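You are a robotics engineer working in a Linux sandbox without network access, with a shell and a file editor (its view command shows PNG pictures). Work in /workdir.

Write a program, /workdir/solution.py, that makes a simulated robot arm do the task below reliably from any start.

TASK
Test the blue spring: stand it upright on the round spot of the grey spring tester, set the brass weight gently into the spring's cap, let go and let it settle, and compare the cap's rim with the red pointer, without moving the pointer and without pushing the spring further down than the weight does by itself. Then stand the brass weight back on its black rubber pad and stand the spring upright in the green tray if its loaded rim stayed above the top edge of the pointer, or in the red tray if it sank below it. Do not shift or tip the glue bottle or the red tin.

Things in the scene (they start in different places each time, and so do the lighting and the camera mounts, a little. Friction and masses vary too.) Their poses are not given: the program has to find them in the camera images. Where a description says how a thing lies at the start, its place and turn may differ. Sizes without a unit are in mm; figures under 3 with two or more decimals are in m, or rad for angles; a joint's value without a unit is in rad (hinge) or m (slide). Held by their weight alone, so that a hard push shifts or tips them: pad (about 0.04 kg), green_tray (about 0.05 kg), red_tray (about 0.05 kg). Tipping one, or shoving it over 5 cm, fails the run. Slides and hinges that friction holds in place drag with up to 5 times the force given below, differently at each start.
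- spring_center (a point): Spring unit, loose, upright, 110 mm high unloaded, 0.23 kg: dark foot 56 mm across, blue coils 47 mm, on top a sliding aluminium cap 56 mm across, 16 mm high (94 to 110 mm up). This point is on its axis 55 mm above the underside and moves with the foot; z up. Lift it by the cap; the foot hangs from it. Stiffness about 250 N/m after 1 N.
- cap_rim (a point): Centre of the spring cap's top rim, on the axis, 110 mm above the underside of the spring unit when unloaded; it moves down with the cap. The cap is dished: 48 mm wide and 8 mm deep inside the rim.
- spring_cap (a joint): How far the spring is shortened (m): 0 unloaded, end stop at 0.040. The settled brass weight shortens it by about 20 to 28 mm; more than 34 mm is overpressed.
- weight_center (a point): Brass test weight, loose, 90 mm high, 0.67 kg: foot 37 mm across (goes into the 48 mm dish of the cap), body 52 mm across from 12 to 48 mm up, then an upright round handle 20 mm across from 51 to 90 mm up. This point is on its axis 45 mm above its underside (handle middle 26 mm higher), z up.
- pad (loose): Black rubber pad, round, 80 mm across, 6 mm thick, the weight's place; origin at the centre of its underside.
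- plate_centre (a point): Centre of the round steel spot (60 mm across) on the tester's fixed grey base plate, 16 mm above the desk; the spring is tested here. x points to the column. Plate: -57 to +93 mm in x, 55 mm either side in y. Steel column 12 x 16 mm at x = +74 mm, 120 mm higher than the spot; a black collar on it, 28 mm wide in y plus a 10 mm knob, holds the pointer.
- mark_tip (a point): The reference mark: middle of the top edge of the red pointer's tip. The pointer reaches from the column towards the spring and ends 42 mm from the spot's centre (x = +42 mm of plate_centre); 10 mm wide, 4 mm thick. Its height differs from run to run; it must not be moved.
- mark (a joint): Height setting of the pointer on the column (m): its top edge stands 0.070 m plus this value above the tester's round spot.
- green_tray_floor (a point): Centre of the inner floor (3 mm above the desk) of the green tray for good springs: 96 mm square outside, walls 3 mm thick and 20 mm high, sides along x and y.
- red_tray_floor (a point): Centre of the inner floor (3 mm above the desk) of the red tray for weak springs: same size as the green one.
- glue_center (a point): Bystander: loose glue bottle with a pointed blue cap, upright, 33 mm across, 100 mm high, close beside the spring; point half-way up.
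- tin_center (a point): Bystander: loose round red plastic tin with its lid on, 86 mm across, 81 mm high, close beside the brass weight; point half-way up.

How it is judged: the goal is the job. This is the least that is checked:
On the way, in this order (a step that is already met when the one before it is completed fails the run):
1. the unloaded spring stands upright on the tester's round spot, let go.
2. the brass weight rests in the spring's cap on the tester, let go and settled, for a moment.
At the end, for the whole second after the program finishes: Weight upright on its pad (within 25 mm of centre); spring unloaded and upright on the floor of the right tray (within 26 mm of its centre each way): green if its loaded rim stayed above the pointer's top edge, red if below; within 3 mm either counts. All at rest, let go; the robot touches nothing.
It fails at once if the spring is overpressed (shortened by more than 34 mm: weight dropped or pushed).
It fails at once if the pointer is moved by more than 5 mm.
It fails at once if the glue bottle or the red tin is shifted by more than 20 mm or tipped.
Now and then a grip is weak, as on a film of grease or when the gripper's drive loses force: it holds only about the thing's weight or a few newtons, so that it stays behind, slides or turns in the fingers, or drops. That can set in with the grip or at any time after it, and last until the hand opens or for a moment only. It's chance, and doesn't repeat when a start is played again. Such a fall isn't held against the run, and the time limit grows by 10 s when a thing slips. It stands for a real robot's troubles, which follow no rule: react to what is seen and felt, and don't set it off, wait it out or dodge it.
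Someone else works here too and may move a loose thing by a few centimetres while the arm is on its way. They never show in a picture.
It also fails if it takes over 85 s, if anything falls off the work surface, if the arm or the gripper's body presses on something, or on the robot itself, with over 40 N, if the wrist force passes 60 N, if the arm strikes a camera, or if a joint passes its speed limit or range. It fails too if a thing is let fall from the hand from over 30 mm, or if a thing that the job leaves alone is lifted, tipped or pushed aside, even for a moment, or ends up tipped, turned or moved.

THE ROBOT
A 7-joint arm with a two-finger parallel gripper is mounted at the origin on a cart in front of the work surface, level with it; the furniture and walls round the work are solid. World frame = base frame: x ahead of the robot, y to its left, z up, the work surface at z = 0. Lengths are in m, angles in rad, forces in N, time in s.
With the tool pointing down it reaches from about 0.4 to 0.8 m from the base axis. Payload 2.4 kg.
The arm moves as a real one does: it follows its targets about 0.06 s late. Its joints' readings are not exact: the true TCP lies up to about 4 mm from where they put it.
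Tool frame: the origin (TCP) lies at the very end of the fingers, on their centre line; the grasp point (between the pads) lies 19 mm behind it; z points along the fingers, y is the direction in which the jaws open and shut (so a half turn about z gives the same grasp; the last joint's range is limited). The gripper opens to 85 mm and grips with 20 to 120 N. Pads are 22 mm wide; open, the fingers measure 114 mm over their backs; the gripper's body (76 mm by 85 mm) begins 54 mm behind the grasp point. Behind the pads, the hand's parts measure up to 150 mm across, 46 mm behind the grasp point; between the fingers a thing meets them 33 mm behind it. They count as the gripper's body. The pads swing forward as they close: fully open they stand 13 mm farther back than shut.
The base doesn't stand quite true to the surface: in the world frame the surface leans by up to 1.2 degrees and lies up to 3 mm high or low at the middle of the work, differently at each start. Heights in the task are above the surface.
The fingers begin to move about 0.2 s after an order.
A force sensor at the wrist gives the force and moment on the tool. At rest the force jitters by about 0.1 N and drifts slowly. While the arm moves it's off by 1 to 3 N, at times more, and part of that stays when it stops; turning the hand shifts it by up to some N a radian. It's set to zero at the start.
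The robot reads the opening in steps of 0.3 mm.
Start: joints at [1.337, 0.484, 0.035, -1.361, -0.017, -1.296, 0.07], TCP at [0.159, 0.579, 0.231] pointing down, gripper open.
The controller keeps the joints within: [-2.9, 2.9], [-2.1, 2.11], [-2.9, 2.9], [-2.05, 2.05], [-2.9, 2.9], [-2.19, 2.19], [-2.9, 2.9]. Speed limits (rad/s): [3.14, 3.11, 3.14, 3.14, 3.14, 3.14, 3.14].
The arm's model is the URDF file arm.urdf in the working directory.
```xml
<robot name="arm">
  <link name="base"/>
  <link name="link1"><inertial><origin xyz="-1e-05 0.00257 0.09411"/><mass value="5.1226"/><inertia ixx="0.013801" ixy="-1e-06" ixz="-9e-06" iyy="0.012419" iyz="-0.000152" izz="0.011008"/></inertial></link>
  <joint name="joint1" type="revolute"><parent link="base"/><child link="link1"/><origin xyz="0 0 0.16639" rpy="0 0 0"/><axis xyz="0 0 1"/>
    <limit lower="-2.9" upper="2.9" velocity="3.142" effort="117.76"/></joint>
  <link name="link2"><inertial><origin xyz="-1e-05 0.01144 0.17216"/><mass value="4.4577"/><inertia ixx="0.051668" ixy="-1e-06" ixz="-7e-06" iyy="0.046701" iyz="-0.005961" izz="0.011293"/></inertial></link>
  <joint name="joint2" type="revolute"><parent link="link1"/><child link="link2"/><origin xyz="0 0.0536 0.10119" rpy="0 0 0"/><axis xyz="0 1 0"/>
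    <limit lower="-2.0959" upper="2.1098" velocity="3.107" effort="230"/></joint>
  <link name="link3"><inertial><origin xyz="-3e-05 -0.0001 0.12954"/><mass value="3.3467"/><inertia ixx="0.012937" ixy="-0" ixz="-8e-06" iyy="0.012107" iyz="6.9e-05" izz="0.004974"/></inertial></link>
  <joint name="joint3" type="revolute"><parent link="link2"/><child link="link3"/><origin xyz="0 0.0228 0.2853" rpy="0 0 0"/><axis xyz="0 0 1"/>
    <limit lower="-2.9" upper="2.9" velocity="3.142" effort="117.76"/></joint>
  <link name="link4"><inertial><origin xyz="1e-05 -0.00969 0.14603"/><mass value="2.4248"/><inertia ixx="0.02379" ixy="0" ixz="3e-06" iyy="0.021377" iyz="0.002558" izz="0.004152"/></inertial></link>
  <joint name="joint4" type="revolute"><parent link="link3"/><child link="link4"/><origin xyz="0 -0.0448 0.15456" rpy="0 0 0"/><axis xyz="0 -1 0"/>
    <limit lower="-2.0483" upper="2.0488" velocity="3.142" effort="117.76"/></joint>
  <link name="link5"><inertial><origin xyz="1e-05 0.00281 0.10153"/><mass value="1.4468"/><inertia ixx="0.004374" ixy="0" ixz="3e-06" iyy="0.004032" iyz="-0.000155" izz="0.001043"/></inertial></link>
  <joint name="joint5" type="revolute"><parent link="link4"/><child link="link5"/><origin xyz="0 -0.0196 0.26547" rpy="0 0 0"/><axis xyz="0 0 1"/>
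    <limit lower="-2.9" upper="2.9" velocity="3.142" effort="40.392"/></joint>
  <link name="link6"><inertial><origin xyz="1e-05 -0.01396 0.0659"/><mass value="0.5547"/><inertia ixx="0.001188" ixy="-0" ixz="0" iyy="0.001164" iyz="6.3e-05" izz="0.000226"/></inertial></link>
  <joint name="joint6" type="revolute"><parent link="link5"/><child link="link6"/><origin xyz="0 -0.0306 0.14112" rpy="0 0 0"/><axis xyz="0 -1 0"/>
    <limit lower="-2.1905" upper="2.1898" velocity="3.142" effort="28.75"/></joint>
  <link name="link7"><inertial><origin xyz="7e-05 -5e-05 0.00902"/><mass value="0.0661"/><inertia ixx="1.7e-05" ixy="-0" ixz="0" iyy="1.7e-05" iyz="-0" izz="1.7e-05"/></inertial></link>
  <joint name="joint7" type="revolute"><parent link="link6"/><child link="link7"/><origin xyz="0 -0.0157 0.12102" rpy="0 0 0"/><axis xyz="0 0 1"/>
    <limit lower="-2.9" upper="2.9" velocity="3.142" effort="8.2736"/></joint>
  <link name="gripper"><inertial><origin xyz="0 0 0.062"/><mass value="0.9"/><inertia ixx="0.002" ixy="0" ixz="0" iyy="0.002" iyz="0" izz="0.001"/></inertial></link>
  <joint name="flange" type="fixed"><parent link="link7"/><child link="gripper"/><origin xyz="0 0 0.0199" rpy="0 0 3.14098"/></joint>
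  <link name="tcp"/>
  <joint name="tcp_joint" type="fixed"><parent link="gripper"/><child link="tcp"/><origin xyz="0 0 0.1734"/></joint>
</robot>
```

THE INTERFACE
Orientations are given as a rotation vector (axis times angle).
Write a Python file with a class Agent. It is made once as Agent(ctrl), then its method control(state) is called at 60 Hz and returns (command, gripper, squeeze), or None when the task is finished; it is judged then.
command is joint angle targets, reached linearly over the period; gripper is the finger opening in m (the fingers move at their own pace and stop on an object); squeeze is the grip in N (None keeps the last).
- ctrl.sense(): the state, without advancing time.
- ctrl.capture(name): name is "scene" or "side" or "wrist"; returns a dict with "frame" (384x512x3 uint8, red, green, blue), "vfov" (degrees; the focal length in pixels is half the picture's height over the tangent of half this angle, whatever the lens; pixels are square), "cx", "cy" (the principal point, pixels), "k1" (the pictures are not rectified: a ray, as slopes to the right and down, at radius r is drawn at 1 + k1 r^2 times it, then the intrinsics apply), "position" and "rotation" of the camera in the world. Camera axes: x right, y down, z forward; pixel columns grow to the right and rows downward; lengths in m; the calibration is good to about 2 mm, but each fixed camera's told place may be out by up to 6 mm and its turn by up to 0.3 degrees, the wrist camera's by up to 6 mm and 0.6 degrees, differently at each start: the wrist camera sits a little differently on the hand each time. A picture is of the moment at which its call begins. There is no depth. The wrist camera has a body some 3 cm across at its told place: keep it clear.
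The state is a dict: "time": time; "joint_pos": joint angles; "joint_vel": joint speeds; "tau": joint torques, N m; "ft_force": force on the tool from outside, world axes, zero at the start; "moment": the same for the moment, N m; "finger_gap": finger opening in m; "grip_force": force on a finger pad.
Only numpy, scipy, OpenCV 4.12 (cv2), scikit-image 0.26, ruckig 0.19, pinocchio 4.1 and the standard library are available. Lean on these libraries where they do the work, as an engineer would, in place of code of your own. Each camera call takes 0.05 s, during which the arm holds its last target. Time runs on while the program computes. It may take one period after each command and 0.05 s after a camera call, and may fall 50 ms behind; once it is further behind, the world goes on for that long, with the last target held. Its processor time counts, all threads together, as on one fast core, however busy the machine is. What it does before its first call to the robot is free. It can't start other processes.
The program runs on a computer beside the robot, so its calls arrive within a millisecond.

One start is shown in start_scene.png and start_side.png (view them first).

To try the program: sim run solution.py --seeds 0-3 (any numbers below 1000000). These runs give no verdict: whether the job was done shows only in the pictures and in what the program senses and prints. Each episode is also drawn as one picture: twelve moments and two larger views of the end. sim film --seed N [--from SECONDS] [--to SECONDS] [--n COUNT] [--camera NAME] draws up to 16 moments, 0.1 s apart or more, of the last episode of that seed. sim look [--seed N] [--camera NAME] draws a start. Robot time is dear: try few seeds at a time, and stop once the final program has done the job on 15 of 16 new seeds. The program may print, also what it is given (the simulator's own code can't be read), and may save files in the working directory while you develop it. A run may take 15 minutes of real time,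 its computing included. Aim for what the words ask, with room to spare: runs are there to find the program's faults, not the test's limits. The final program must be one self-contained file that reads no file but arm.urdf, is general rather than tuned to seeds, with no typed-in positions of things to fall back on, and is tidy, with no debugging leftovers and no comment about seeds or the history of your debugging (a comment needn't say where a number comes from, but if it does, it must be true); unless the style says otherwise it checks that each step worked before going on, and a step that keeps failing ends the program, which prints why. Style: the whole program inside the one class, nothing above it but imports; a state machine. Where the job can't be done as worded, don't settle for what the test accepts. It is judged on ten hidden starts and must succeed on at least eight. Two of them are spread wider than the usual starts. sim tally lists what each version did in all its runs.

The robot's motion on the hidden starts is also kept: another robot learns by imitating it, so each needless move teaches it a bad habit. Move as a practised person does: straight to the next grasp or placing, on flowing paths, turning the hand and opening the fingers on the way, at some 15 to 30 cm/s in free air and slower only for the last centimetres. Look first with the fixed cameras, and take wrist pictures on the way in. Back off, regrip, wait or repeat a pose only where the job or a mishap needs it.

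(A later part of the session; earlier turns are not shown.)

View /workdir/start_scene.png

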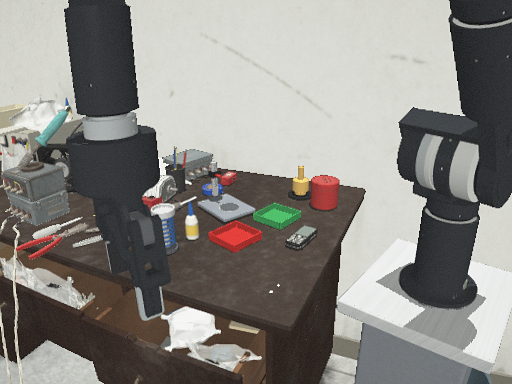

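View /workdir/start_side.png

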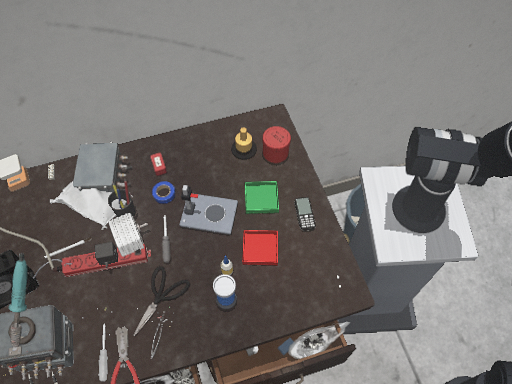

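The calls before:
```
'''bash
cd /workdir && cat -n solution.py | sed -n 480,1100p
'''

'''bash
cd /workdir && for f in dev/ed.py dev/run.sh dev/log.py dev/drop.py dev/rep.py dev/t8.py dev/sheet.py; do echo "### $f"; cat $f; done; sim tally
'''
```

```text
   480	            else:
   481	                yield
   482	        self.halt()
   483	        return False
   484	
   485	    def steer(self, start, goal, yaw):
   486	        """Set this period's targets; the sideways move waits until the climb will clear its path in time.
   487	
   488	        Returns the time that the sideways move still takes, and the height aimed at.
   489	        """
   490	        here = self.position()
   491	        self.head_for([goal[0], goal[1], yaw, 0])
   492	        seconds = self.time_left(self.across)
   493	        times = np.linspace(0, seconds, 40)
   494	        path = np.array([self.across.path.at_time(t)[0] for t in times])
   495	        floor = self.floor(path, start, goal)
   496	        top = max(floor.max(), goal[2])
   497	        self.climb(top, self.CLIMB, seconds if top < here[2] - .003 else None)
   498	        self.time_left(self.upward)
   499	        heights = np.array([self.upward.path.at_time(t)[0][0] for t in times])
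   500	        if np.any((heights < floor - self.CLEARANCE / 2)[1:]):
   501	            self.across.input.control_interface = ruckig.ControlInterface.Velocity
   502	            return np.inf, top
   503	        return seconds, top
   504	
   505	    def floor(self, path, start, goal):
   506	        """Lowest safe TCP height at each (x, y, yaw) of a path; the margins narrow towards its ends."""
   507	        from_start, to_goal = (np.linalg.norm(path[:, :2] - end[:2], axis=1) for end in (start, goal))
   508	        margin = np.minimum(.004 + .3 * np.minimum(from_start, to_goal), .02)
   509	        held = self.thing if self.hang is not None else None
   510	        spheres = self.hand_spheres(max(self.opening, self.sensed["finger_gap"]))
   511	        if held:
   512	            spheres = np.vstack([spheres, (0, 0, self.hang[2] - .028, .028)])
   513	        gaps, heights, _ = self.gaps(path, spheres, held)
   514	        floor = np.where(gaps < margin[:, None, None], heights, 0).max((1, 2))
   515	        desk = self.at["tester"][2] + self.CLUTTER + (self.hang[2] if held else 0)
   516	        return np.maximum(floor, np.where(from_start > .002, desk, 0)) + self.CLEARANCE
   517	
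   518	    @staticmethod
   519	    def hand_spheres(opening):
   520	        """The hand as spheres (x, y, z, radius) in the tool frame: fingers, knuckles, body, camera."""
   521	        finger, knuckle = opening / 2 + .006, .040 + .2 * opening
   522	        return np.array([(0, finger, -.014, .014), (0, -finger, -.014, .014), (0, knuckle, -.060, .020),
   523	                         (0, -knuckle, -.060, .020), (0, 0, -.113, .043), (.084, .024, -.142, .022)])
   524	
   525	    def obstacles(self, ignored):
   526	        """Rows of (x, y, top, radius)."""
   527	        return np.array([[*(self.at[name] + self.turned[name] @ [x, 0, z] + [0, 0, r * (1 - self.turned[name][2, 2])]), r]
   528	                         for name, bulk in self.BULK.items() if name != ignored for x, z, r in bulk])
   529	
   530	    def gaps(self, poses, spheres, ignored):
   531	        """For upright hand poses (x, y, yaw): each sphere's sideways gap to each obstacle, the TCP height
   532	        below which the pair can meet, and each sphere's gap to the wall."""
   533	        x, y, z, radius = spheres.T
   534	        c, s = np.cos(poses[:, 2:3]), np.sin(poses[:, 2:3])
   535	        centres = poses[:, None, :2] + np.stack([c * x + s * y, s * x - c * y], -1)
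   536	        things = self.obstacles(ignored)
   537	        gaps = np.linalg.norm(centres[:, :, None] - things[:, :2], axis=-1) - radius[:, None] - things[:, 3]
   538	        normal, distance = self.wall
   539	        return gaps, things[:, 2] + (z + radius)[:, None], distance - centres @ normal - radius
   540	
   541	    def best_yaw(self, tcp, name):
   542	        """The yaw at which the open hand has room at `tcp` for little turning, now and later at the tester."""
   543	        now = self.across.input.current_position[2]
   544	        yaws = np.arctan2(tcp[1], tcp[0]) + np.linspace(-2.5, 2.5, 101)
   545	        poses = np.c_[np.tile(tcp[:2], (len(yaws), 1)), yaws]
   546	        gaps, heights, wall = self.gaps(poses, self.hand_spheres(self.GRIPS[name].opening), name)
   547	        room = np.where(heights > tcp[2] - .005, gaps, 1).min((1, 2))
   548	        cost = np.maximum(.025 - room, 0) ** 2 * 2e4 + np.maximum(.035 - wall.min(1), 0) ** 2 * 2e4
   549	        cost += abs(yaws - now) + .5 * (yaws - self.heading(self.turned["tester"])) ** 2
   550	        return yaws[np.argmin(cost)]
   551	
   552	    def overhead(self, waypoint):
   553	        return np.r_[waypoint[:2], self.HIGH, waypoint[3:]]
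   554	
   555	    def righting_route(self):
   556	        """Waypoints (x, y, z, yaw, pitch) to pick the fallen thing up and to put it on its seat, or None."""
   557	        grip, axis = self.GRIPS[self.thing], self.turned[self.thing][:, 2]
   558	        held_at = self.at[self.thing] + axis * grip.middle
   559	        bearing, seat_bearing = (np.arctan2(p[1], p[0]) for p in (held_at, self.seat))
   560	        routes = []
   561	        for slant, sense in product(np.radians([45, 30, 55, 15, 0]), (1, -1)):
   562	            yaw = bearing + (np.arctan2(-sense * axis[1], -sense * axis[0]) - bearing + np.pi) % (2 * np.pi) - np.pi
   563	            pick = np.r_[held_at + self.tool_rotation(yaw, sense * slant)[:, 2] * .013, yaw, sense * slant]
   564	            pitch = sense * (slant + np.arcsin(axis[2]) - np.pi / 2)
   565	            for end in seat_bearing + np.linspace(-2.6, 2.6, 14):
   566	                put = np.r_[self.seat + [0, 0, grip.middle] + self.tool_rotation(end, pitch)[:, 2] * .013, end, pitch]
   567	                room = min(self.room(pick), self.room(put))
   568	                if room > 0:
   569	                    routes.append((abs(slant - np.pi / 4) + .1 * abs(end - yaw) - 50 * min(room, .015), pick, put))
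   570	        here = np.r_[self.position(), self.across.input.current_position[2:]]
   571	        for _, pick, put in sorted(routes, key=lambda route: route[0]):
   572	            up, over = self.overhead(pick), self.overhead(put)
   573	            if self.can_follow([here, up, pick, up, over, put, over, over * [1, 1, 1, 1, 0]]):
   574	                return pick, put
   575	        return None
   576	
   577	    def room(self, waypoint):
   578	        """Least gap from the slanted hand and wrist, on their way down to a waypoint, to anything else."""
   579	        spheres = np.vstack([self.hand_spheres(self.GRIPS[self.thing].opening),
   580	                             (0, 0, -.170, .042), (0, 0, -.240, .042), (0, 0, -.314, .065)])
   581	        centres, radius = waypoint[:3] + spheres[:, :3] @ self.tool_rotation(*waypoint[3:]).T, spheres[:, 3]
   582	        things = self.obstacles(self.thing)
   583	        beside = np.linalg.norm(centres[:, None, :2] - things[:, :2], axis=-1) - things[:, 3]
   584	        above = centres[:, 2:] - things[:, 2]
   585	        normal, distance = self.wall
   586	        return min((np.hypot(np.maximum(beside, 0), np.maximum(above, 0)) - radius[:, None]).min(),
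   587	                   (distance - centres[:, :2] @ normal - radius).min(),
   588	                   (centres[:, 2] - radius - self.at["tester"][2] - .012)[2:].min())
   589	
   590	    def can_follow(self, waypoints):
   591	        """Whether the arm gets through the waypoints smoothly and well inside its joint limits."""
   592	        q = self.q
   593	        for a, b in zip(waypoints, waypoints[1:]):
   594	            for w in np.linspace(a, b, int(np.linalg.norm((b - a) * [1, 1, 1, .2, .2]) / .02) + 2):
   595	                previous, q = q, self.inverse(q, w[:3], self.tool_rotation(*w[3:]))
   596	                if abs(q - previous).max() > .2 or np.any(abs(q) > self.model.upperPositionLimit - .05) or abs(q[3]) < .4:
   597	                    return False
   598	        return True
   599	
   600	    # ------------------------------------------------------------------ motion
   601	
   602	    def axes(self, acceleration, jerk):
   603	        n = len(jerk)
   604	        limits = ruckig.InputParameter(n)
   605	        limits.max_velocity, limits.max_acceleration, limits.max_jerk = [self.SPEED] * n, acceleration, jerk
   606	        return SimpleNamespace(solver=ruckig.Ruckig(n, self.DT), input=limits, path=ruckig.Trajectory(n))
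   607	
   608	    @staticmethod
   609	    def time_left(axes):
   610	        try:
   611	            axes.input.synchronization = ruckig.Synchronization.Phase
   612	            axes.solver.calculate(axes.input, axes.path)
   613	        except ruckig.RuckigError:      # stretching a tiny remainder to a common duration can fail numerically
   614	            axes.input.synchronization, axes.input.minimum_duration = ruckig.Synchronization.No, None
   615	            axes.solver.calculate(axes.input, axes.path)
   616	        return axes.path.duration
   617	
   618	    def height(self):
   619	        return self.upward.input.current_position[0]
   620	
   621	    def position(self):
   622	        return np.array([*self.across.input.current_position[:2], self.height()])
   623	
   624	    def head_for(self, target, turn_rate=TURN_RATE):
   625	        line = self.across.input
   626	        step = abs(np.subtract(target, line.current_position)[:2])
   627	        speed = self.SPEED * max(step.max() / (np.linalg.norm(step) + 1e-9), .71)
   628	        line.control_interface = ruckig.ControlInterface.Position
   629	        line.target_position, line.max_velocity = target, [speed, speed, turn_rate, turn_rate]
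   630	
   631	    def move(self, waypoint):
   632	        """Straight to (x, y, z, yaw, pitch), with no regard to obstacles."""
   633	        x, y, z, yaw, pitch = waypoint
   634	        self.head_for([x, y, yaw, pitch], .8)
   635	        self.climb(z, self.CLIMB)
   636	        while max(self.time_left(self.across), self.time_left(self.upward)) > .1:
   637	            yield
   638	
   639	    def climb(self, z, speed, seconds=None, end_speed=0):
   640	        line = self.upward.input
   641	        line.control_interface, line.minimum_duration = ruckig.ControlInterface.Position, seconds
   642	        line.target_position, line.target_velocity, line.max_velocity = [z], [end_speed], [speed]
   643	
   644	    def descend(self, z, creep):
   645	        """Go down briskly to z, and on from there at a creep."""
   646	        self.climb(z, max(.07, abs(self.upward.input.current_velocity[0])), end_speed=-creep)
   647	        if self.height() < z + .002:
   648	            self.upward.input.control_interface = ruckig.ControlInterface.Velocity
   649	
   650	    def halt(self, z=None):
   651	        """Brake to rest; given a height, stop a creeping descent there at once."""
   652	        for axes in (self.across, self.upward):
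   653	            axes.input.control_interface, axes.input.minimum_duration = ruckig.ControlInterface.Velocity, None
   654	            axes.input.target_velocity = [0] * axes.input.degrees_of_freedom
   655	        if z is not None:
   656	            line = self.upward.input
   657	            line.current_position, line.current_velocity, line.current_acceleration = [z], [0], [0]
   658	
   659	    def wait(self, seconds):
   660	        for _ in range(round(seconds / self.DT)):
   661	            yield
   662	
   663	    def forward(self, q):
   664	        pin.framesForwardKinematics(self.model, self.data, np.asarray(q, float))
   665	        return self.data.oMf[self.tcp_frame].copy()
   666	
   667	    @staticmethod
   668	    def spin(yaw):
   669	        return pin.rpy.rpyToMatrix(0, 0, yaw)
   670	
   671	    @staticmethod
   672	    def heading(R):
   673	        return np.arctan2(R[1, 0], R[0, 0])
   674	
   675	    @staticmethod
   676	    def tool_rotation(yaw, pitch):
   677	        return pin.rpy.rpyToMatrix(np.pi, -pitch, yaw)
   678	
   679	    def hand_rotation(self, tcp, yaw, pitch=0):
   680	        """The tool's rotation, leaning only as far as keeps the elbow off its limits."""
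   681	        shoulder, tool, folded, stretched = .2676, .3143, .455, .832
   682	        R = self.tool_rotation(yaw, pitch)
   683	        x, y, z = tcp - tool * R[:, 2]
   684	        radius = np.hypot(x, y)
   685	        near, far = (np.sqrt(max(reach ** 2 - (z - shoulder) ** 2, 0)) for reach in (folded, stretched))
   686	        outward = .004 * (np.logaddexp(0, (near - radius) / .004) - np.logaddexp(0, (radius - far) / .004))
   687	        return pin.exp3(np.array([-y, x, 0]) / radius * outward / tool) @ R
   688	
   689	    def next_joints(self):
   690	        for axes in (self.across, self.upward):
   691	            self.time_left(axes)
   692	            line = axes.input
   693	            line.current_position, line.current_velocity, line.current_acceleration = \
   694	                axes.path.at_time((1 + self.lead) * self.DT)
   695	        self.lead = 0
   696	        tcp = self.position()
   697	        q = self.inverse(self.q, tcp, self.hand_rotation(tcp, *self.across.input.current_position[2:]))
   698	        self.q = np.clip(q, self.model.lowerPositionLimit + .01, self.model.upperPositionLimit - .01)
   699	        return self.q
   700	
   701	    def inverse(self, q, tcp, R):
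   702	        for _ in range(2):
   703	            pose = self.forward(q)
   704	            error = np.r_[tcp - pose.translation, pin.log3(R @ pose.rotation.T)]
   705	            J = pin.computeFrameJacobian(self.model, self.data, q, self.tcp_frame, pin.LOCAL_WORLD_ALIGNED)
   706	            elbow_up = -.01 * q * (np.arange(7) == 2)
   707	            q = q + elbow_up + J.T @ np.linalg.solve(J @ J.T + 1e-5 * np.eye(6), error - J @ elbow_up)
   708	        return q
   709	
   710	    # ------------------------------------------------------------------ looking at things
   711	
   712	    def wrist_view(self):
   713	        """A wrist picture with the hand blanked out. The path runs ahead around the call, which holds the arm."""
   714	        self.lead = 1
   715	        yield
   716	        view = self.view(self.ctrl.capture("wrist"))
   717	        self.lead = 2
   718	        view.p = view.p - self.pose.rotation @ self.camera_shift
   719	        half = self.sensed["finger_gap"] / 2
   720	        tip = .013 * (half / .0425) ** 2.5
   721	        parts = [self.cylinder(.036, -.102, -.120)]
   722	        for s in (-1, 1):
   723	            parts.append(self.box((-.013, .013), (s * (half - .001), s * (half + .016)), (-tip, -tip - .045)))
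   724	            parts.append(np.vstack([self.box((-.016, .016), (s * (half + .002), s * (half + .032)), (-tip - .042,)),
   725	                                    self.box((-.018, .018), (s * .014, s * .075), (-.090,))]))
   726	        for points in parts:
   727	            self.blank(view, points @ self.pose.rotation.T + self.pose.translation)
   728	        return view
< truncated lines 250-339 >
...ngs.append((view.p - plate.p, (pointer.p - view.p) / np.linalg.norm(pointer.p - view.p)))
   819	
   820	    def scan(self, view, name, fallen=False):
   821	        """Search the arm's whole reach for a round cue of the thing, then try its poses at the best places.
   822	
   823	        Returns (score, place, rotation) triples, best first.
   824	        """
   825	        cue = self.cues[name] if fallen or name == "tester" else self.shapes[name]
   826	        yaws = range(-180, 180, 10) if name == "tester" else range(-45, 45, 15) if name.endswith("tray") else [0]
   827	        poses = [(np.zeros(3), self.spin(np.radians(yaw))) for yaw in yaws]
   828	        if fallen:
   829	            grip = self.GRIPS[name]
   830	            for R in (pin.rpy.rpyToMatrix(0, np.pi / 2, np.radians(yaw)) for yaw in range(-180, 180, 15)):
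   831	                poses.append(([0, 0, grip.radius] - .4 * grip.height * R[:, 2], R))
   832	        desk = self.at["tester"][2] if "tester" in self.at else 0
   833	        anchors = [np.array([r * np.cos(a), r * np.sin(a), desk]) for r in (.43, .59, .75) for a in np.linspace(-.8, .8, 7)]
   834	        hits = sorted((self.match(view, cue, p, np.eye(3), .1) for p in anchors), key=lambda hit: -hit[0])
   835	        places = []
   836	        for score, p in hits:
   837	            if len(places) < 3 and score >= .6 * hits[0][0] and all(np.linalg.norm(p - q) > .06 for q in places):
   838	                places.append(p)
   839	        shape = self.shapes[name] + (cue[1:] if name == "tester" else [])
   840	        return sorted((self.match(view, shape, p + shift, R, .04 if fallen else .02) + (R,)
   841	                       for p in places for shift, R in poses), key=lambda hit: -hit[0])
   842	
   843	    def find_wall(self, view):
   844	        """The wall behind the desk's far edge, as (normal, distance), from where the dark desk ends."""
   845	        x, y = np.meshgrid(np.linspace(.42, .80, 20), np.arange(0, -.55, -.002), indexing="ij")
   846	        pixels = self.project(view, np.stack([x, y, 0 * x], -1)).astype(np.float32)
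   847	        grey = cv2.remap(view.rgb, pixels[..., 0], pixels[..., 1], cv2.INTER_LINEAR).mean(2)
   848	        threshold = (np.percentile(grey[:, :120], 40) + np.median(grey[:, -25:])) / 2
   849	        slope, intercept = siegelslopes(y[0, np.argmax(np.cumsum(np.sign(threshold - grey), 1), 1)], x[:, 0])
   850	        length = np.hypot(slope, 1)
   851	        return np.array([slope, -1]) / length, -intercept / length + self.WALL_SETBACK
   852	
   853	    # ------------------------------------------------------------------ model-based vision
   854	
   855	    def build_shapes(self):
   856	        """Things as convex parts with a colour: `cues` to spot them in any pose, `shapes` to match them,
   857	        `edges` to fit them and `bodies` to blank them out."""
   858	        cylinder, box = self.cylinder, self.box
   859	        tray = box((-.048, .048), (-.048, .048), (0, .020))
   860	        plate = box((-.0565, .0925), (-.0545, .0545), (.009, .014))
   861	        cap, spot = cylinder(.0278, .094, .110), cylinder(.0272, .016)
   862	        self.shapes = {
   863	            "spring": [(cylinder(.0235, .012, .094), "blue"), (cap, "light")],
   864	            "weight": [(cylinder(.0183, 0, .012), "brass"), (cylinder(.0098, .050, .090), "brass"),
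   865	                       (cylinder(.0255, .0125, .048), "brass")],
   866	            "tin": [(cylinder(.043, 0, .081), "red")],
   867	            "glue": [(cylinder(.0165, .010, .045), "brass"),
   868	                     (np.vstack([cylinder(.0165, .045, .055), cylinder(.008, .068)]), "light"),
   869	                     (np.vstack([cylinder(.006, .068, .080), cylinder(.002, .100)]), "blue")],
   870	            "pad": [(cylinder(.040, 0, .006), "rubber")],
   871	            "red tray": [(tray, "red")],
   872	            "green tray": [(tray, "green")],
   873	            "tester": [(plate, "steel")],
   874	            "pointer": [(box((0, .018), (-.0046, .0046), (-.0038, 0)), "red")]}
   875	        self.edges = dict(self.shapes, spring=[(cap, "metal"), (cylinder(.0278, .110), "metal")],
   876	                          tester=[(plate, "steel"), (spot, "dull")])
   877	        self.cues = {"tester": [(cylinder(.053, .016), "steel"), (spot, "dull")],
   878	                     "spring": [(cylinder(.024, .02, .05), "blue")], "weight": [(cylinder(.024, .02, .04), "brass")]}
   879	        self.bodies = {"spring": [cylinder(.030, 0, .012), cylinder(.025, 0, .094), cylinder(.030, .094, .110)],
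   880	                       "weight": [cylinder(.0268, .011, .048), cylinder(.011, .048, .090)]}
   881	
   882	    @staticmethod
   883	    def cylinder(radius, *heights):
   884	        a = np.linspace(0, 2 * np.pi, 48, endpoint=False)
   885	        return np.vstack([np.c_[radius * np.cos(a), radius * np.sin(a), np.full(len(a), z)] for z in heights])
   886	
   887	    @staticmethod
   888	    def box(xs, ys, zs):
   889	        return np.array([(x, y, z) for x in xs for y in ys for z in zs], float)
   890	
   891	    @staticmethod
   892	    def view(shot):
   893	        rgb = shot["frame"].astype(np.float32)
   894	        r, g, b = rgb[::6, ::6].reshape(-1, 3).T
   895	        warmth = (r - (g + b) / 2) / (g + 5)
   896	        brown = warmth[(g > 45) & (g < 115) & (warmth > .03) & (warmth < .35)]
   897	        return SimpleNamespace(
   898	            rgb=rgb, free=np.ones(rgb.shape[:2], np.float32), desk_warmth=np.median(brown) if len(brown) else .1,
   899	            f=rgb.shape[0] / 2 / np.tan(np.radians(shot["vfov"]) / 2), c=np.array([shot["cx"], shot["cy"]]),
   900	            k1=shot["k1"], p=np.array(shot["position"], float), R=pin.exp3(np.array(shot["rotation"], float)))
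   901	
   902	    @staticmethod
   903	    def project(view, points):
   904	        q = (points - view.p) @ view.R
   905	        s = q[..., :2] / np.maximum(q[..., 2:], 1e-3)
   906	        return view.c + view.f * s * (1 + view.k1 * np.minimum((s * s).sum(-1, keepdims=True), 2))
   907	
   908	    @staticmethod
   909	    def on_plane(view, pixel, z):
   910	        s = drawn = (pixel - view.c) / view.f
   911	        for _ in range(6):
   912	            s = drawn / (1 + view.k1 * min(s @ s, 2))
   913	        ray = view.R @ np.r_[s, 1]
   914	        return view.p + ray * (z - view.p[2]) / ray[2]
   915	
   916	    def blank(self, view, points):
   917	        cv2.fillConvexPoly(view.free, cv2.convexHull(self.project(view, points).astype(np.int32)), 0)
   918	
   919	    @staticmethod
   920	    def likeness(rgb, colour, desk_warmth):
   921	        """0 to 1 per pixel. Rubber and steel are told from the brown desk by hue, which shadows leave alone."""
   922	        r, g, b = cv2.split(cv2.blur(rgb, (3, 3)) if colour in ("rubber", "steel") else rgb)
   923	
   924	        def neutral():
   925	            warmth = (r - (g + b) / 2) / (g + 5)
   926	            return np.minimum(desk_warmth - warmth - .035, .3 - abs(warmth)) / .05
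   927	
   928	        return np.clip({"red": lambda: ((r - np.maximum(g, b)) / (r + 10) - .22) / .2,
   929	                        "green": lambda: ((g - np.maximum(r, b)) / (g + 10) - .05) / .2,
   930	                        "blue": lambda: ((b - r) / (b + 10) - .12) / .15,
   931	                        "brass": lambda: np.minimum(((np.minimum(r, g) - b) / (g + 10) - .12) / .18, (g - 50) / 30),
   932	                        "light": lambda: (np.minimum(np.minimum(r, g), b) - 95) / 70,
   933	                        "dull": lambda: (170 - g) / 45 * (b >= r - 4),
   934	                        "black": lambda: (130 - g) / 100,
   935	                        "rubber": lambda: np.minimum(neutral(), (100 - g) / 20),
   936	                        "steel": lambda: np.minimum(neutral(), (g - 65) / 30)}[colour](), 0, 1)
   937	
   938	    @staticmethod
   939	    def contrast(rgb, colour):
   940	        """A signal that falls on leaving a surface of that colour."""
   941	        r, g, b = rgb[..., 0], rgb[..., 1], rgb[..., 2]
   942	        return {"red": lambda: r - np.maximum(g, b), "green": lambda: g - np.maximum(r, b), "blue": lambda: b - r,
   943	                "brass": lambda: np.minimum(r, g) - b, "rubber": lambda: 1.5 * (g + b) - 3 * r,
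   944	                "steel": lambda: .8 * b + .4 * g - .2 * r, "light": lambda: g, "metal": lambda: g,
   945	                "dull": lambda: -g, "black": lambda: -g}[colour]()
   946	
   947	    def match(self, view, parts, p, R, reach):
   948	        """Slide the shape's coloured silhouette up to `reach` about p; returns the best score (0 to 1) and place."""
   949	        scale = view.f / np.linalg.norm(p - view.p)
   950	        step = max(1, round(scale * min(.0025, reach / 8)))
   951	        rim, slack = max(2, round(.008 * scale / step)), int(reach * scale / step)
   952	        outlines = [self.project(view, points @ R.T + p) / step for points, _ in parts]
   953	        corner = np.floor(np.vstack(outlines).min(0)).astype(int) - rim - 1
   954	        size = np.ceil(np.vstack(outlines).max(0)).astype(int) + rim + 2 - corner
   955	        if size.max() > 250:
   956	            return 0., p
   957	        colours = list(dict.fromkeys(colour for _, colour in parts))
   958	        label = np.zeros(size[::-1], np.uint8)
   959	        for outline, (_, colour) in zip(outlines, parts):
   960	            hull = cv2.convexHull(np.round((outline - corner) * 16).astype(np.int32))
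   961	            cv2.fillConvexPoly(label, hull, colours.index(colour) + 1, shift=4)
   962	        crop = np.float32([[1 / step, 0, slack - corner[0]], [0, 1 / step, slack - corner[1]]])
   963	        rgb, free = (cv2.warpAffine(a, crop, tuple(size + 2 * slack), flags=cv2.INTER_NEAREST) for a in (view.rgb, view.free))
   964	
   965	        def share(image, area):
   966	            seen = area.sum() if free.all() else cv2.matchTemplate(free, area, cv2.TM_CCORR)
   967	            return cv2.matchTemplate(image, area, cv2.TM_CCORR) / (.8 * seen + .2 * area.sum() + 1e-3)
   968	
   969	        score = 0
   970	        for i, colour in enumerate(colours):
   971	            image = self.likeness(rgb, colour, view.desk_warmth).astype(np.float32) * free
   972	            inside = (label == i + 1).astype(np.float32)
   973	            ring = cv2.dilate(inside, cv2.getStructuringElement(cv2.MORPH_ELLIPSE, (2 * rim + 1,) * 2)) - inside
   974	            score = score + np.sqrt(np.maximum(share(image, inside) - .6 * share(image, ring), 0)) / len(colours)
   975	        _, best, _, where = cv2.minMaxLoc(score)
   976	        middle = p + R @ parts[-1][0].mean(0)
   977	        pixel = self.project(view, middle) + (np.array(where) - slack) * step
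   978	        return best ** 2, p + self.on_plane(view, pixel, middle[2]) - middle
   979	
   980	    def outline(self, view, parts, p, R):
   981	        """Visible points of the silhouette, one per row: place (3), outward normal in the picture (2), part."""
   982	        rows, hulls = [], []
   983	        for part, (points, _) in enumerate(parts):
   984	            points = points @ R.T + p
   985	            pixels = self.project(view, points).astype(np.float32)
   986	            i = cv2.convexHull(pixels, returnPoints=False)[:, 0]
   987	            i = np.r_[i, i[0]]
   988	            side = np.diff(pixels[i], axis=0)
   989	            length = np.hypot(*side.T) + 1e-9
   990	            normals = np.c_[side[:, 1], -side[:, 0]] / length[:, None]
   991	            along = np.r_[0, np.cumsum(length)]
   992	            n = int(np.clip(along[-1] / 1.5, 12, 120))
   993	            t = (np.arange(n) + .5) * along[-1] / n
   994	            k = np.minimum(np.searchsorted(along, t), len(side)) - 1
   995	            u = ((t - along[k]) / length[k])[:, None]
   996	            rows.append(np.c_[points[i[k]] * (1 - u) + points[i[k + 1]] * u, normals[k], np.full(n, part)])
   997	            hulls.append((normals, np.sum(normals * pixels[i[:-1]], 1)))
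   998	        rows = np.vstack(rows)
   999	        pixels = self.project(view, rows[:, :3]).astype(np.float32)
  1000	        visible = cv2.remap(view.free, pixels[:, :1], pixels[:, 1:], cv2.INTER_NEAREST)[:, 0] > 0
  1001	        if all(colour == "brass" for _, colour in parts):       # no edge where brass overlaps brass
  1002	            for part, (normals, offsets) in enumerate(hulls):
  1003	                visible &= (rows[:, 5] == part) | ((pixels @ normals.T - offsets).max(1) > 1)
  1004	        return rows[visible]
  1005	
  1006	    def fit(self, view, parts, p, R, freedom, widths=(5, 3, 2, 2)):
  1007	        """Refine a pose by robust least squares on edges sought within `widths` pixels of the silhouette."""
  1008	        prior, moved = np.diag(1 / np.square(freedom)), np.zeros(6)
  1009	        for width in widths:
  1010	            rows = self.outline(view, parts, p, R)
  1011	            if len(rows) < 12:
  1012	                return SimpleNamespace(p=p, R=R, support=0, count=0)
  1013	            points, normals = rows[:, :3], rows[:, 3:5]
  1014	            pixels = self.project(view, points)
  1015	            t = np.arange(-width - 1.5, width + 1.6, .5)
  1016	            grid = (pixels[:, None] + t[:, None] * normals[:, None]).astype(np.float32)
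  1017	            rgb = cv2.remap(view.rgb, grid[..., 0], grid[..., 1], cv2.INTER_LINEAR, borderMode=cv2.BORDER_REPLICATE)
  1018	            drop, t = np.zeros((len(rows), len(t) - 4)), t[3:-3]
  1019	            for part, (_, colour) in enumerate(parts):
  1020	                own = rows[:, 5] == part
  1021	                profile = self.contrast(rgb[own], colour)
  1022	                fall = profile[:, :-4] - profile[:, 4:]
  1023	                drop[own] = abs(fall) if colour == "metal" else fall    # the cap meets lighter things too
  1024	            k = np.argmax(drop[:, 1:-1] * np.exp(-.5 * (t / width) ** 2), 1)
  1025	            before, peak, after = (drop[np.arange(len(k)), k + j] for j in range(3))
  1026	            offset = t[k] + .25 * np.clip((before - after) / np.minimum(before - 2 * peak + after, -1e-6), -1, 1)
  1027	            moves = np.concatenate([np.repeat(np.eye(3)[:, None], len(points), 1), np.cross(np.eye(3)[:, None], points - p)])
  1028	            J = ((self.project(view, points + 1e-4 * moves) - pixels) * normals).sum(-1).T / 1e-4
  1029	            x = np.zeros(6)
  1030	            for tolerance in width / np.arange(1, 5):
  1031	                trust = (peak > 12) / (1 + ((offset - J @ x) / tolerance) ** 2) ** 2
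  1032	                x = np.linalg.solve(J.T @ (J * trust[:, None]) + prior, J.T @ (trust * offset) - prior @ moved)
  1033	            p, R, moved = p + x[:3], pin.exp3(x[3:]) @ R, moved + x
  1034	        good = (peak > 12) & (abs(offset - J @ x) < .9)
  1035	        return SimpleNamespace(p=p, R=R, support=good.mean(), count=good.sum())
```

```text
### dev/ed.py
def edit(pairs,f='solution.py'):
    s=open(f).read()
    for a,b in pairs:
        if isinstance(a,tuple):
            i=s.index(a[0]); j=s.index(a[1],i); s=s[:i]+b+s[j:]
        else:
            assert s.count(a)==1,(s.count(a),a); s=s.replace(a,b)
    open(f,'w').write(s)
### dev/run.sh
#!/bin/bash
sim run ${2:-dev/log.py} --seeds $1 > data/out.txt
python - <<'P'
import re,os
s=None
for l in open('data/out.txt'):
    m=re.match(r'seed (\d+):',l)
    if m: s=m[1]
    m=re.search(r'LOG (\S+)',l)
    if m:
        for e in ('.pkl','.txt'): os.replace(m[1]+e,f'data/r{s}{e}')
    elif 'printed:' not in l: print(l,end='')
P
### dev/log.py
import sys; sys.path.insert(0,'/workdir')
import solution, pickle, time, traceback, numpy as np
np.set_printoptions(precision=1,suppress=True,linewidth=200)
class Spy:
    def __init__(s,c,a): s.c=c; s.a=a
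    def sense(s): return s.c.sense()
    def capture(s,n):
        r=s.c.capture(n); s.a.pics.append(dict(r,name=n,tag=str(s.a.state),st=s.a.sensed)); return r
class Agent(solution.Agent):
    def __init__(s,c):
        s.pics=[];s.log=[];s.txt=[];s.last=None; super().__init__(Spy(c,s))
    def say(s,*a): s.txt.append('%.2f [%d] '%(s.sensed['time'],len(s.pics)-1)+' '.join(map(str,a)))
    def locate(s,v,n,*a,**k):
        p=s.at[n].copy(); r=super().locate(v,n,*a,**k); s.say('  locate',n,r,s.at[n]*1e3,'d',(s.at[n]-p)*1e3,s.lm,s.lf); return r
    def match(s,*a): r=super().match(*a); s.lm='m%.2f'%r[0]; s.lf=''; return r
    def fit(s,*a): r=super().fit(*a); s.lf='f%.2f/%d'%(r.support,r.count); return r
    def check_hold(s,v): r=super().check_hold(v); s.say('  hold',r,s.hang*1e3,s.lf); return r
    def sight_pointer(s,v):
        n=len(s.sightings); super().sight_pointer(v); o,d=s.pointer_tip(); s.say('  sight',len(s.sightings)>n,o*1e3,'%.2f'%(d*1e3),s.lm,s.lf)
    def tamper(s,out): return out
    def control(s,st):
        t0=time.process_time()
        try: out=super().control(st)
        except Exception: print(traceback.format_exc()); out=None
        if s.state!=s.last: s.last=s.state; s.say(s.state,s.thing,s.place,s.pose.translation*1e3,'yaw %.0f'%np.degrees(s.across.input.current_position[2]),'F',s.force())
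        s.log.append(dict(st,tag=str(s.state),cmd=np.r_[s.position(),s.across.input.current_position[2]],tcp=s.pose.translation.copy(),gap=s.opening,cpu=time.process_time()-t0))
        if out is None or st['time']>84:
            f='data/r_%d'%(time.time_ns()%10**9); pickle.dump((s.log,s.pics),open(f+'.pkl','wb')); open(f+'.txt','w').write('\n'.join(s.txt)+'\n'); print('LOG',f); return None
        return s.tamper(out)
### dev/drop.py
import sys; sys.path.insert(0,'/workdir/dev')
import log, numpy as np
class Agent(log.Agent):
    t0=None; done=False
    def tamper(s,out):
        h=int(s.pics[0]['position'][0]*1e6); job=[('spring','tester'),('weight','spring'),('weight','spring'),('weight','pad')][h%4]; delay=.15+(h//4%10)*.08
        if s.t0 is None and s.state=='carry' and (s.thing,s.place)==job: s.t0=s.sensed['time']+delay; print('drop',job,'%.2f'%s.t0)
        if s.t0 and 0<s.sensed['time']-s.t0<.25: return out[0],s.GRIPS[s.thing].width+.001,out[2]
        return out
### dev/rep.py
import sys; sys.path.insert(0,'/workdir')
import solution,pickle,re,numpy as np,cv2
np.set_printoptions(precision=1,suppress=True,linewidth=220)
def load(f):
    log,pics=pickle.load(open(f,'rb'))
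    class C:
        def capture(s,n): return pics[0] if n=='side' else pics[s.i]
    c=C(); c.i=1; a=solution.Agent(c); a.control(pics[1]['st'])
    def V(i):
        c.i=i; a.sensed=pics[i]['st']; a.pose=a.forward(a.sensed['joint_pos']); g=a.wrist_view(); next(g)
        try: next(g)
        except StopIteration as e: return e.value
    return a,V,pics
### dev/t8.py
import sys,time; sys.path.insert(0,'/workdir/dev')
from rep import *
tiles=[]
for s in (11,12,13,14,15,16):
    a,V,pics=load(f'data/r{s}.pkl'); k=[i for i,p in enumerate(pics) if p['tag']=='search'][-2:]
    w=V(k[0]); a.locate(w,'tester'); side=a.view(pics[k[1]]); at=dict(a.at)
    for v,i in ((side,k[1]),(w,k[0])):
        im=pics[i]['frame'][:,:,::-1].copy(); z=2 if v is side else 1; im=cv2.resize(im,None,fx=z,fy=z); a.at=dict(at)
        o=a.accept; a.accept=lambda n,f,sc:(print('     ',n,'%.2f %.2f %d'%(sc,f.support,f.count)),o(n,f,sc))[1]
        for n in ('spring','weight','pad','green tray'):
            t=time.process_time(); ok=a.find(v,n); print(s,pics[i]['name'],n,ok,a.at[n]*1e3,a.turned[n][:,2],'%.2fs'%(time.process_time()-t))
            if ok:
                for pts,_ in a.shapes[n]: cv2.polylines(im,[cv2.convexHull(np.round(a.project(v,pts@a.turned[n].T+a.at[n])*z).astype(np.int32))],True,(0,255,255))
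        a.accept=o; tiles.append(im if z==1 else im[250:634,230:742])
    for n,pl in (('weight','pad'),('spring','tester')):
        if a.is_lying(a.turned[n]):
            a.thing=n; a.q=np.array(a.sensed['joint_pos']); a.across.input.current_position=[*a.pose.translation[:2],a.heading(a.pose.rotation),0]; a.upward.input.current_position=[a.pose.translation[2]]
            a.seat=a.at[pl]+[0,0,a.SEATS[pl][0]]; t=time.process_time(); r=a.righting_route(); print('   ROUTE',n,r and [x*[1e3,1e3,1e3,57.3,57.3] for x in r],time.process_time()-t)
cv2.imwrite('pics/m.png',np.vstack([np.hstack(tiles[i:i+4]) for i in range(0,12,4)]))
### dev/sheet.py
import pickle,sys,numpy as np,cv2
log,pics=pickle.load(open(sys.argv[1],'rb'))[:2]
t=[]
for i,p in enumerate(pics):
    if len(sys.argv)>2 and str(i) not in sys.argv[2].split(','): continue
    a=p['frame'][:,:,::-1].copy(); cv2.putText(a,'%d %s %.1f'%(i,p['tag'],p['st']['time']),(5,20),0,.7,(0,255,255),2); t.append(a)
n=6 if len(t)>16 else 4
while len(t)%n: t.append(t[0]*0)
im=np.vstack([np.hstack(t[i:i+n]) for i in range(0,len(t),n)])
if n==6: im=cv2.resize(im,None,fx=.65,fy=.65,interpolation=cv2.INTER_AREA)
cv2.imwrite('pics/m.png',im)
version 1, dev/grab.py: 12 runs, on seeds 0-11; peak wrist force 0 N, highest fall 0 mm, largest shift of a thing to be left alone 0 mm
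version 2, dev/t.py: 1 runs, on seeds 0; peak wrist force 0 N, highest fall 0 mm, largest shift of a thing to be left alone 0 mm
version 3, dev/proto.py: 3 runs, on seeds 0-2; peak wrist force 20 N, highest fall 0 mm, largest shift of a thing to be left alone 0 mm
version 4, dev/touch.py: 3 runs, on seeds 0-2; peak wrist force 8 N, highest fall 0 mm, largest shift of a thing to be left alone 0 mm
version 5, dev/log.py: 9 runs, on seeds 2-10; peak wrist force 58 N, highest fall 0 mm, largest shift of a thing to be left alone 0 mm
version 6, dev/drop.py: 12 runs, on seeds 11-16; peak wrist force 9 N, highest fall 104 mm, largest shift of a thing to be left alone 18 mm
The program as it stands hasn't run.
```

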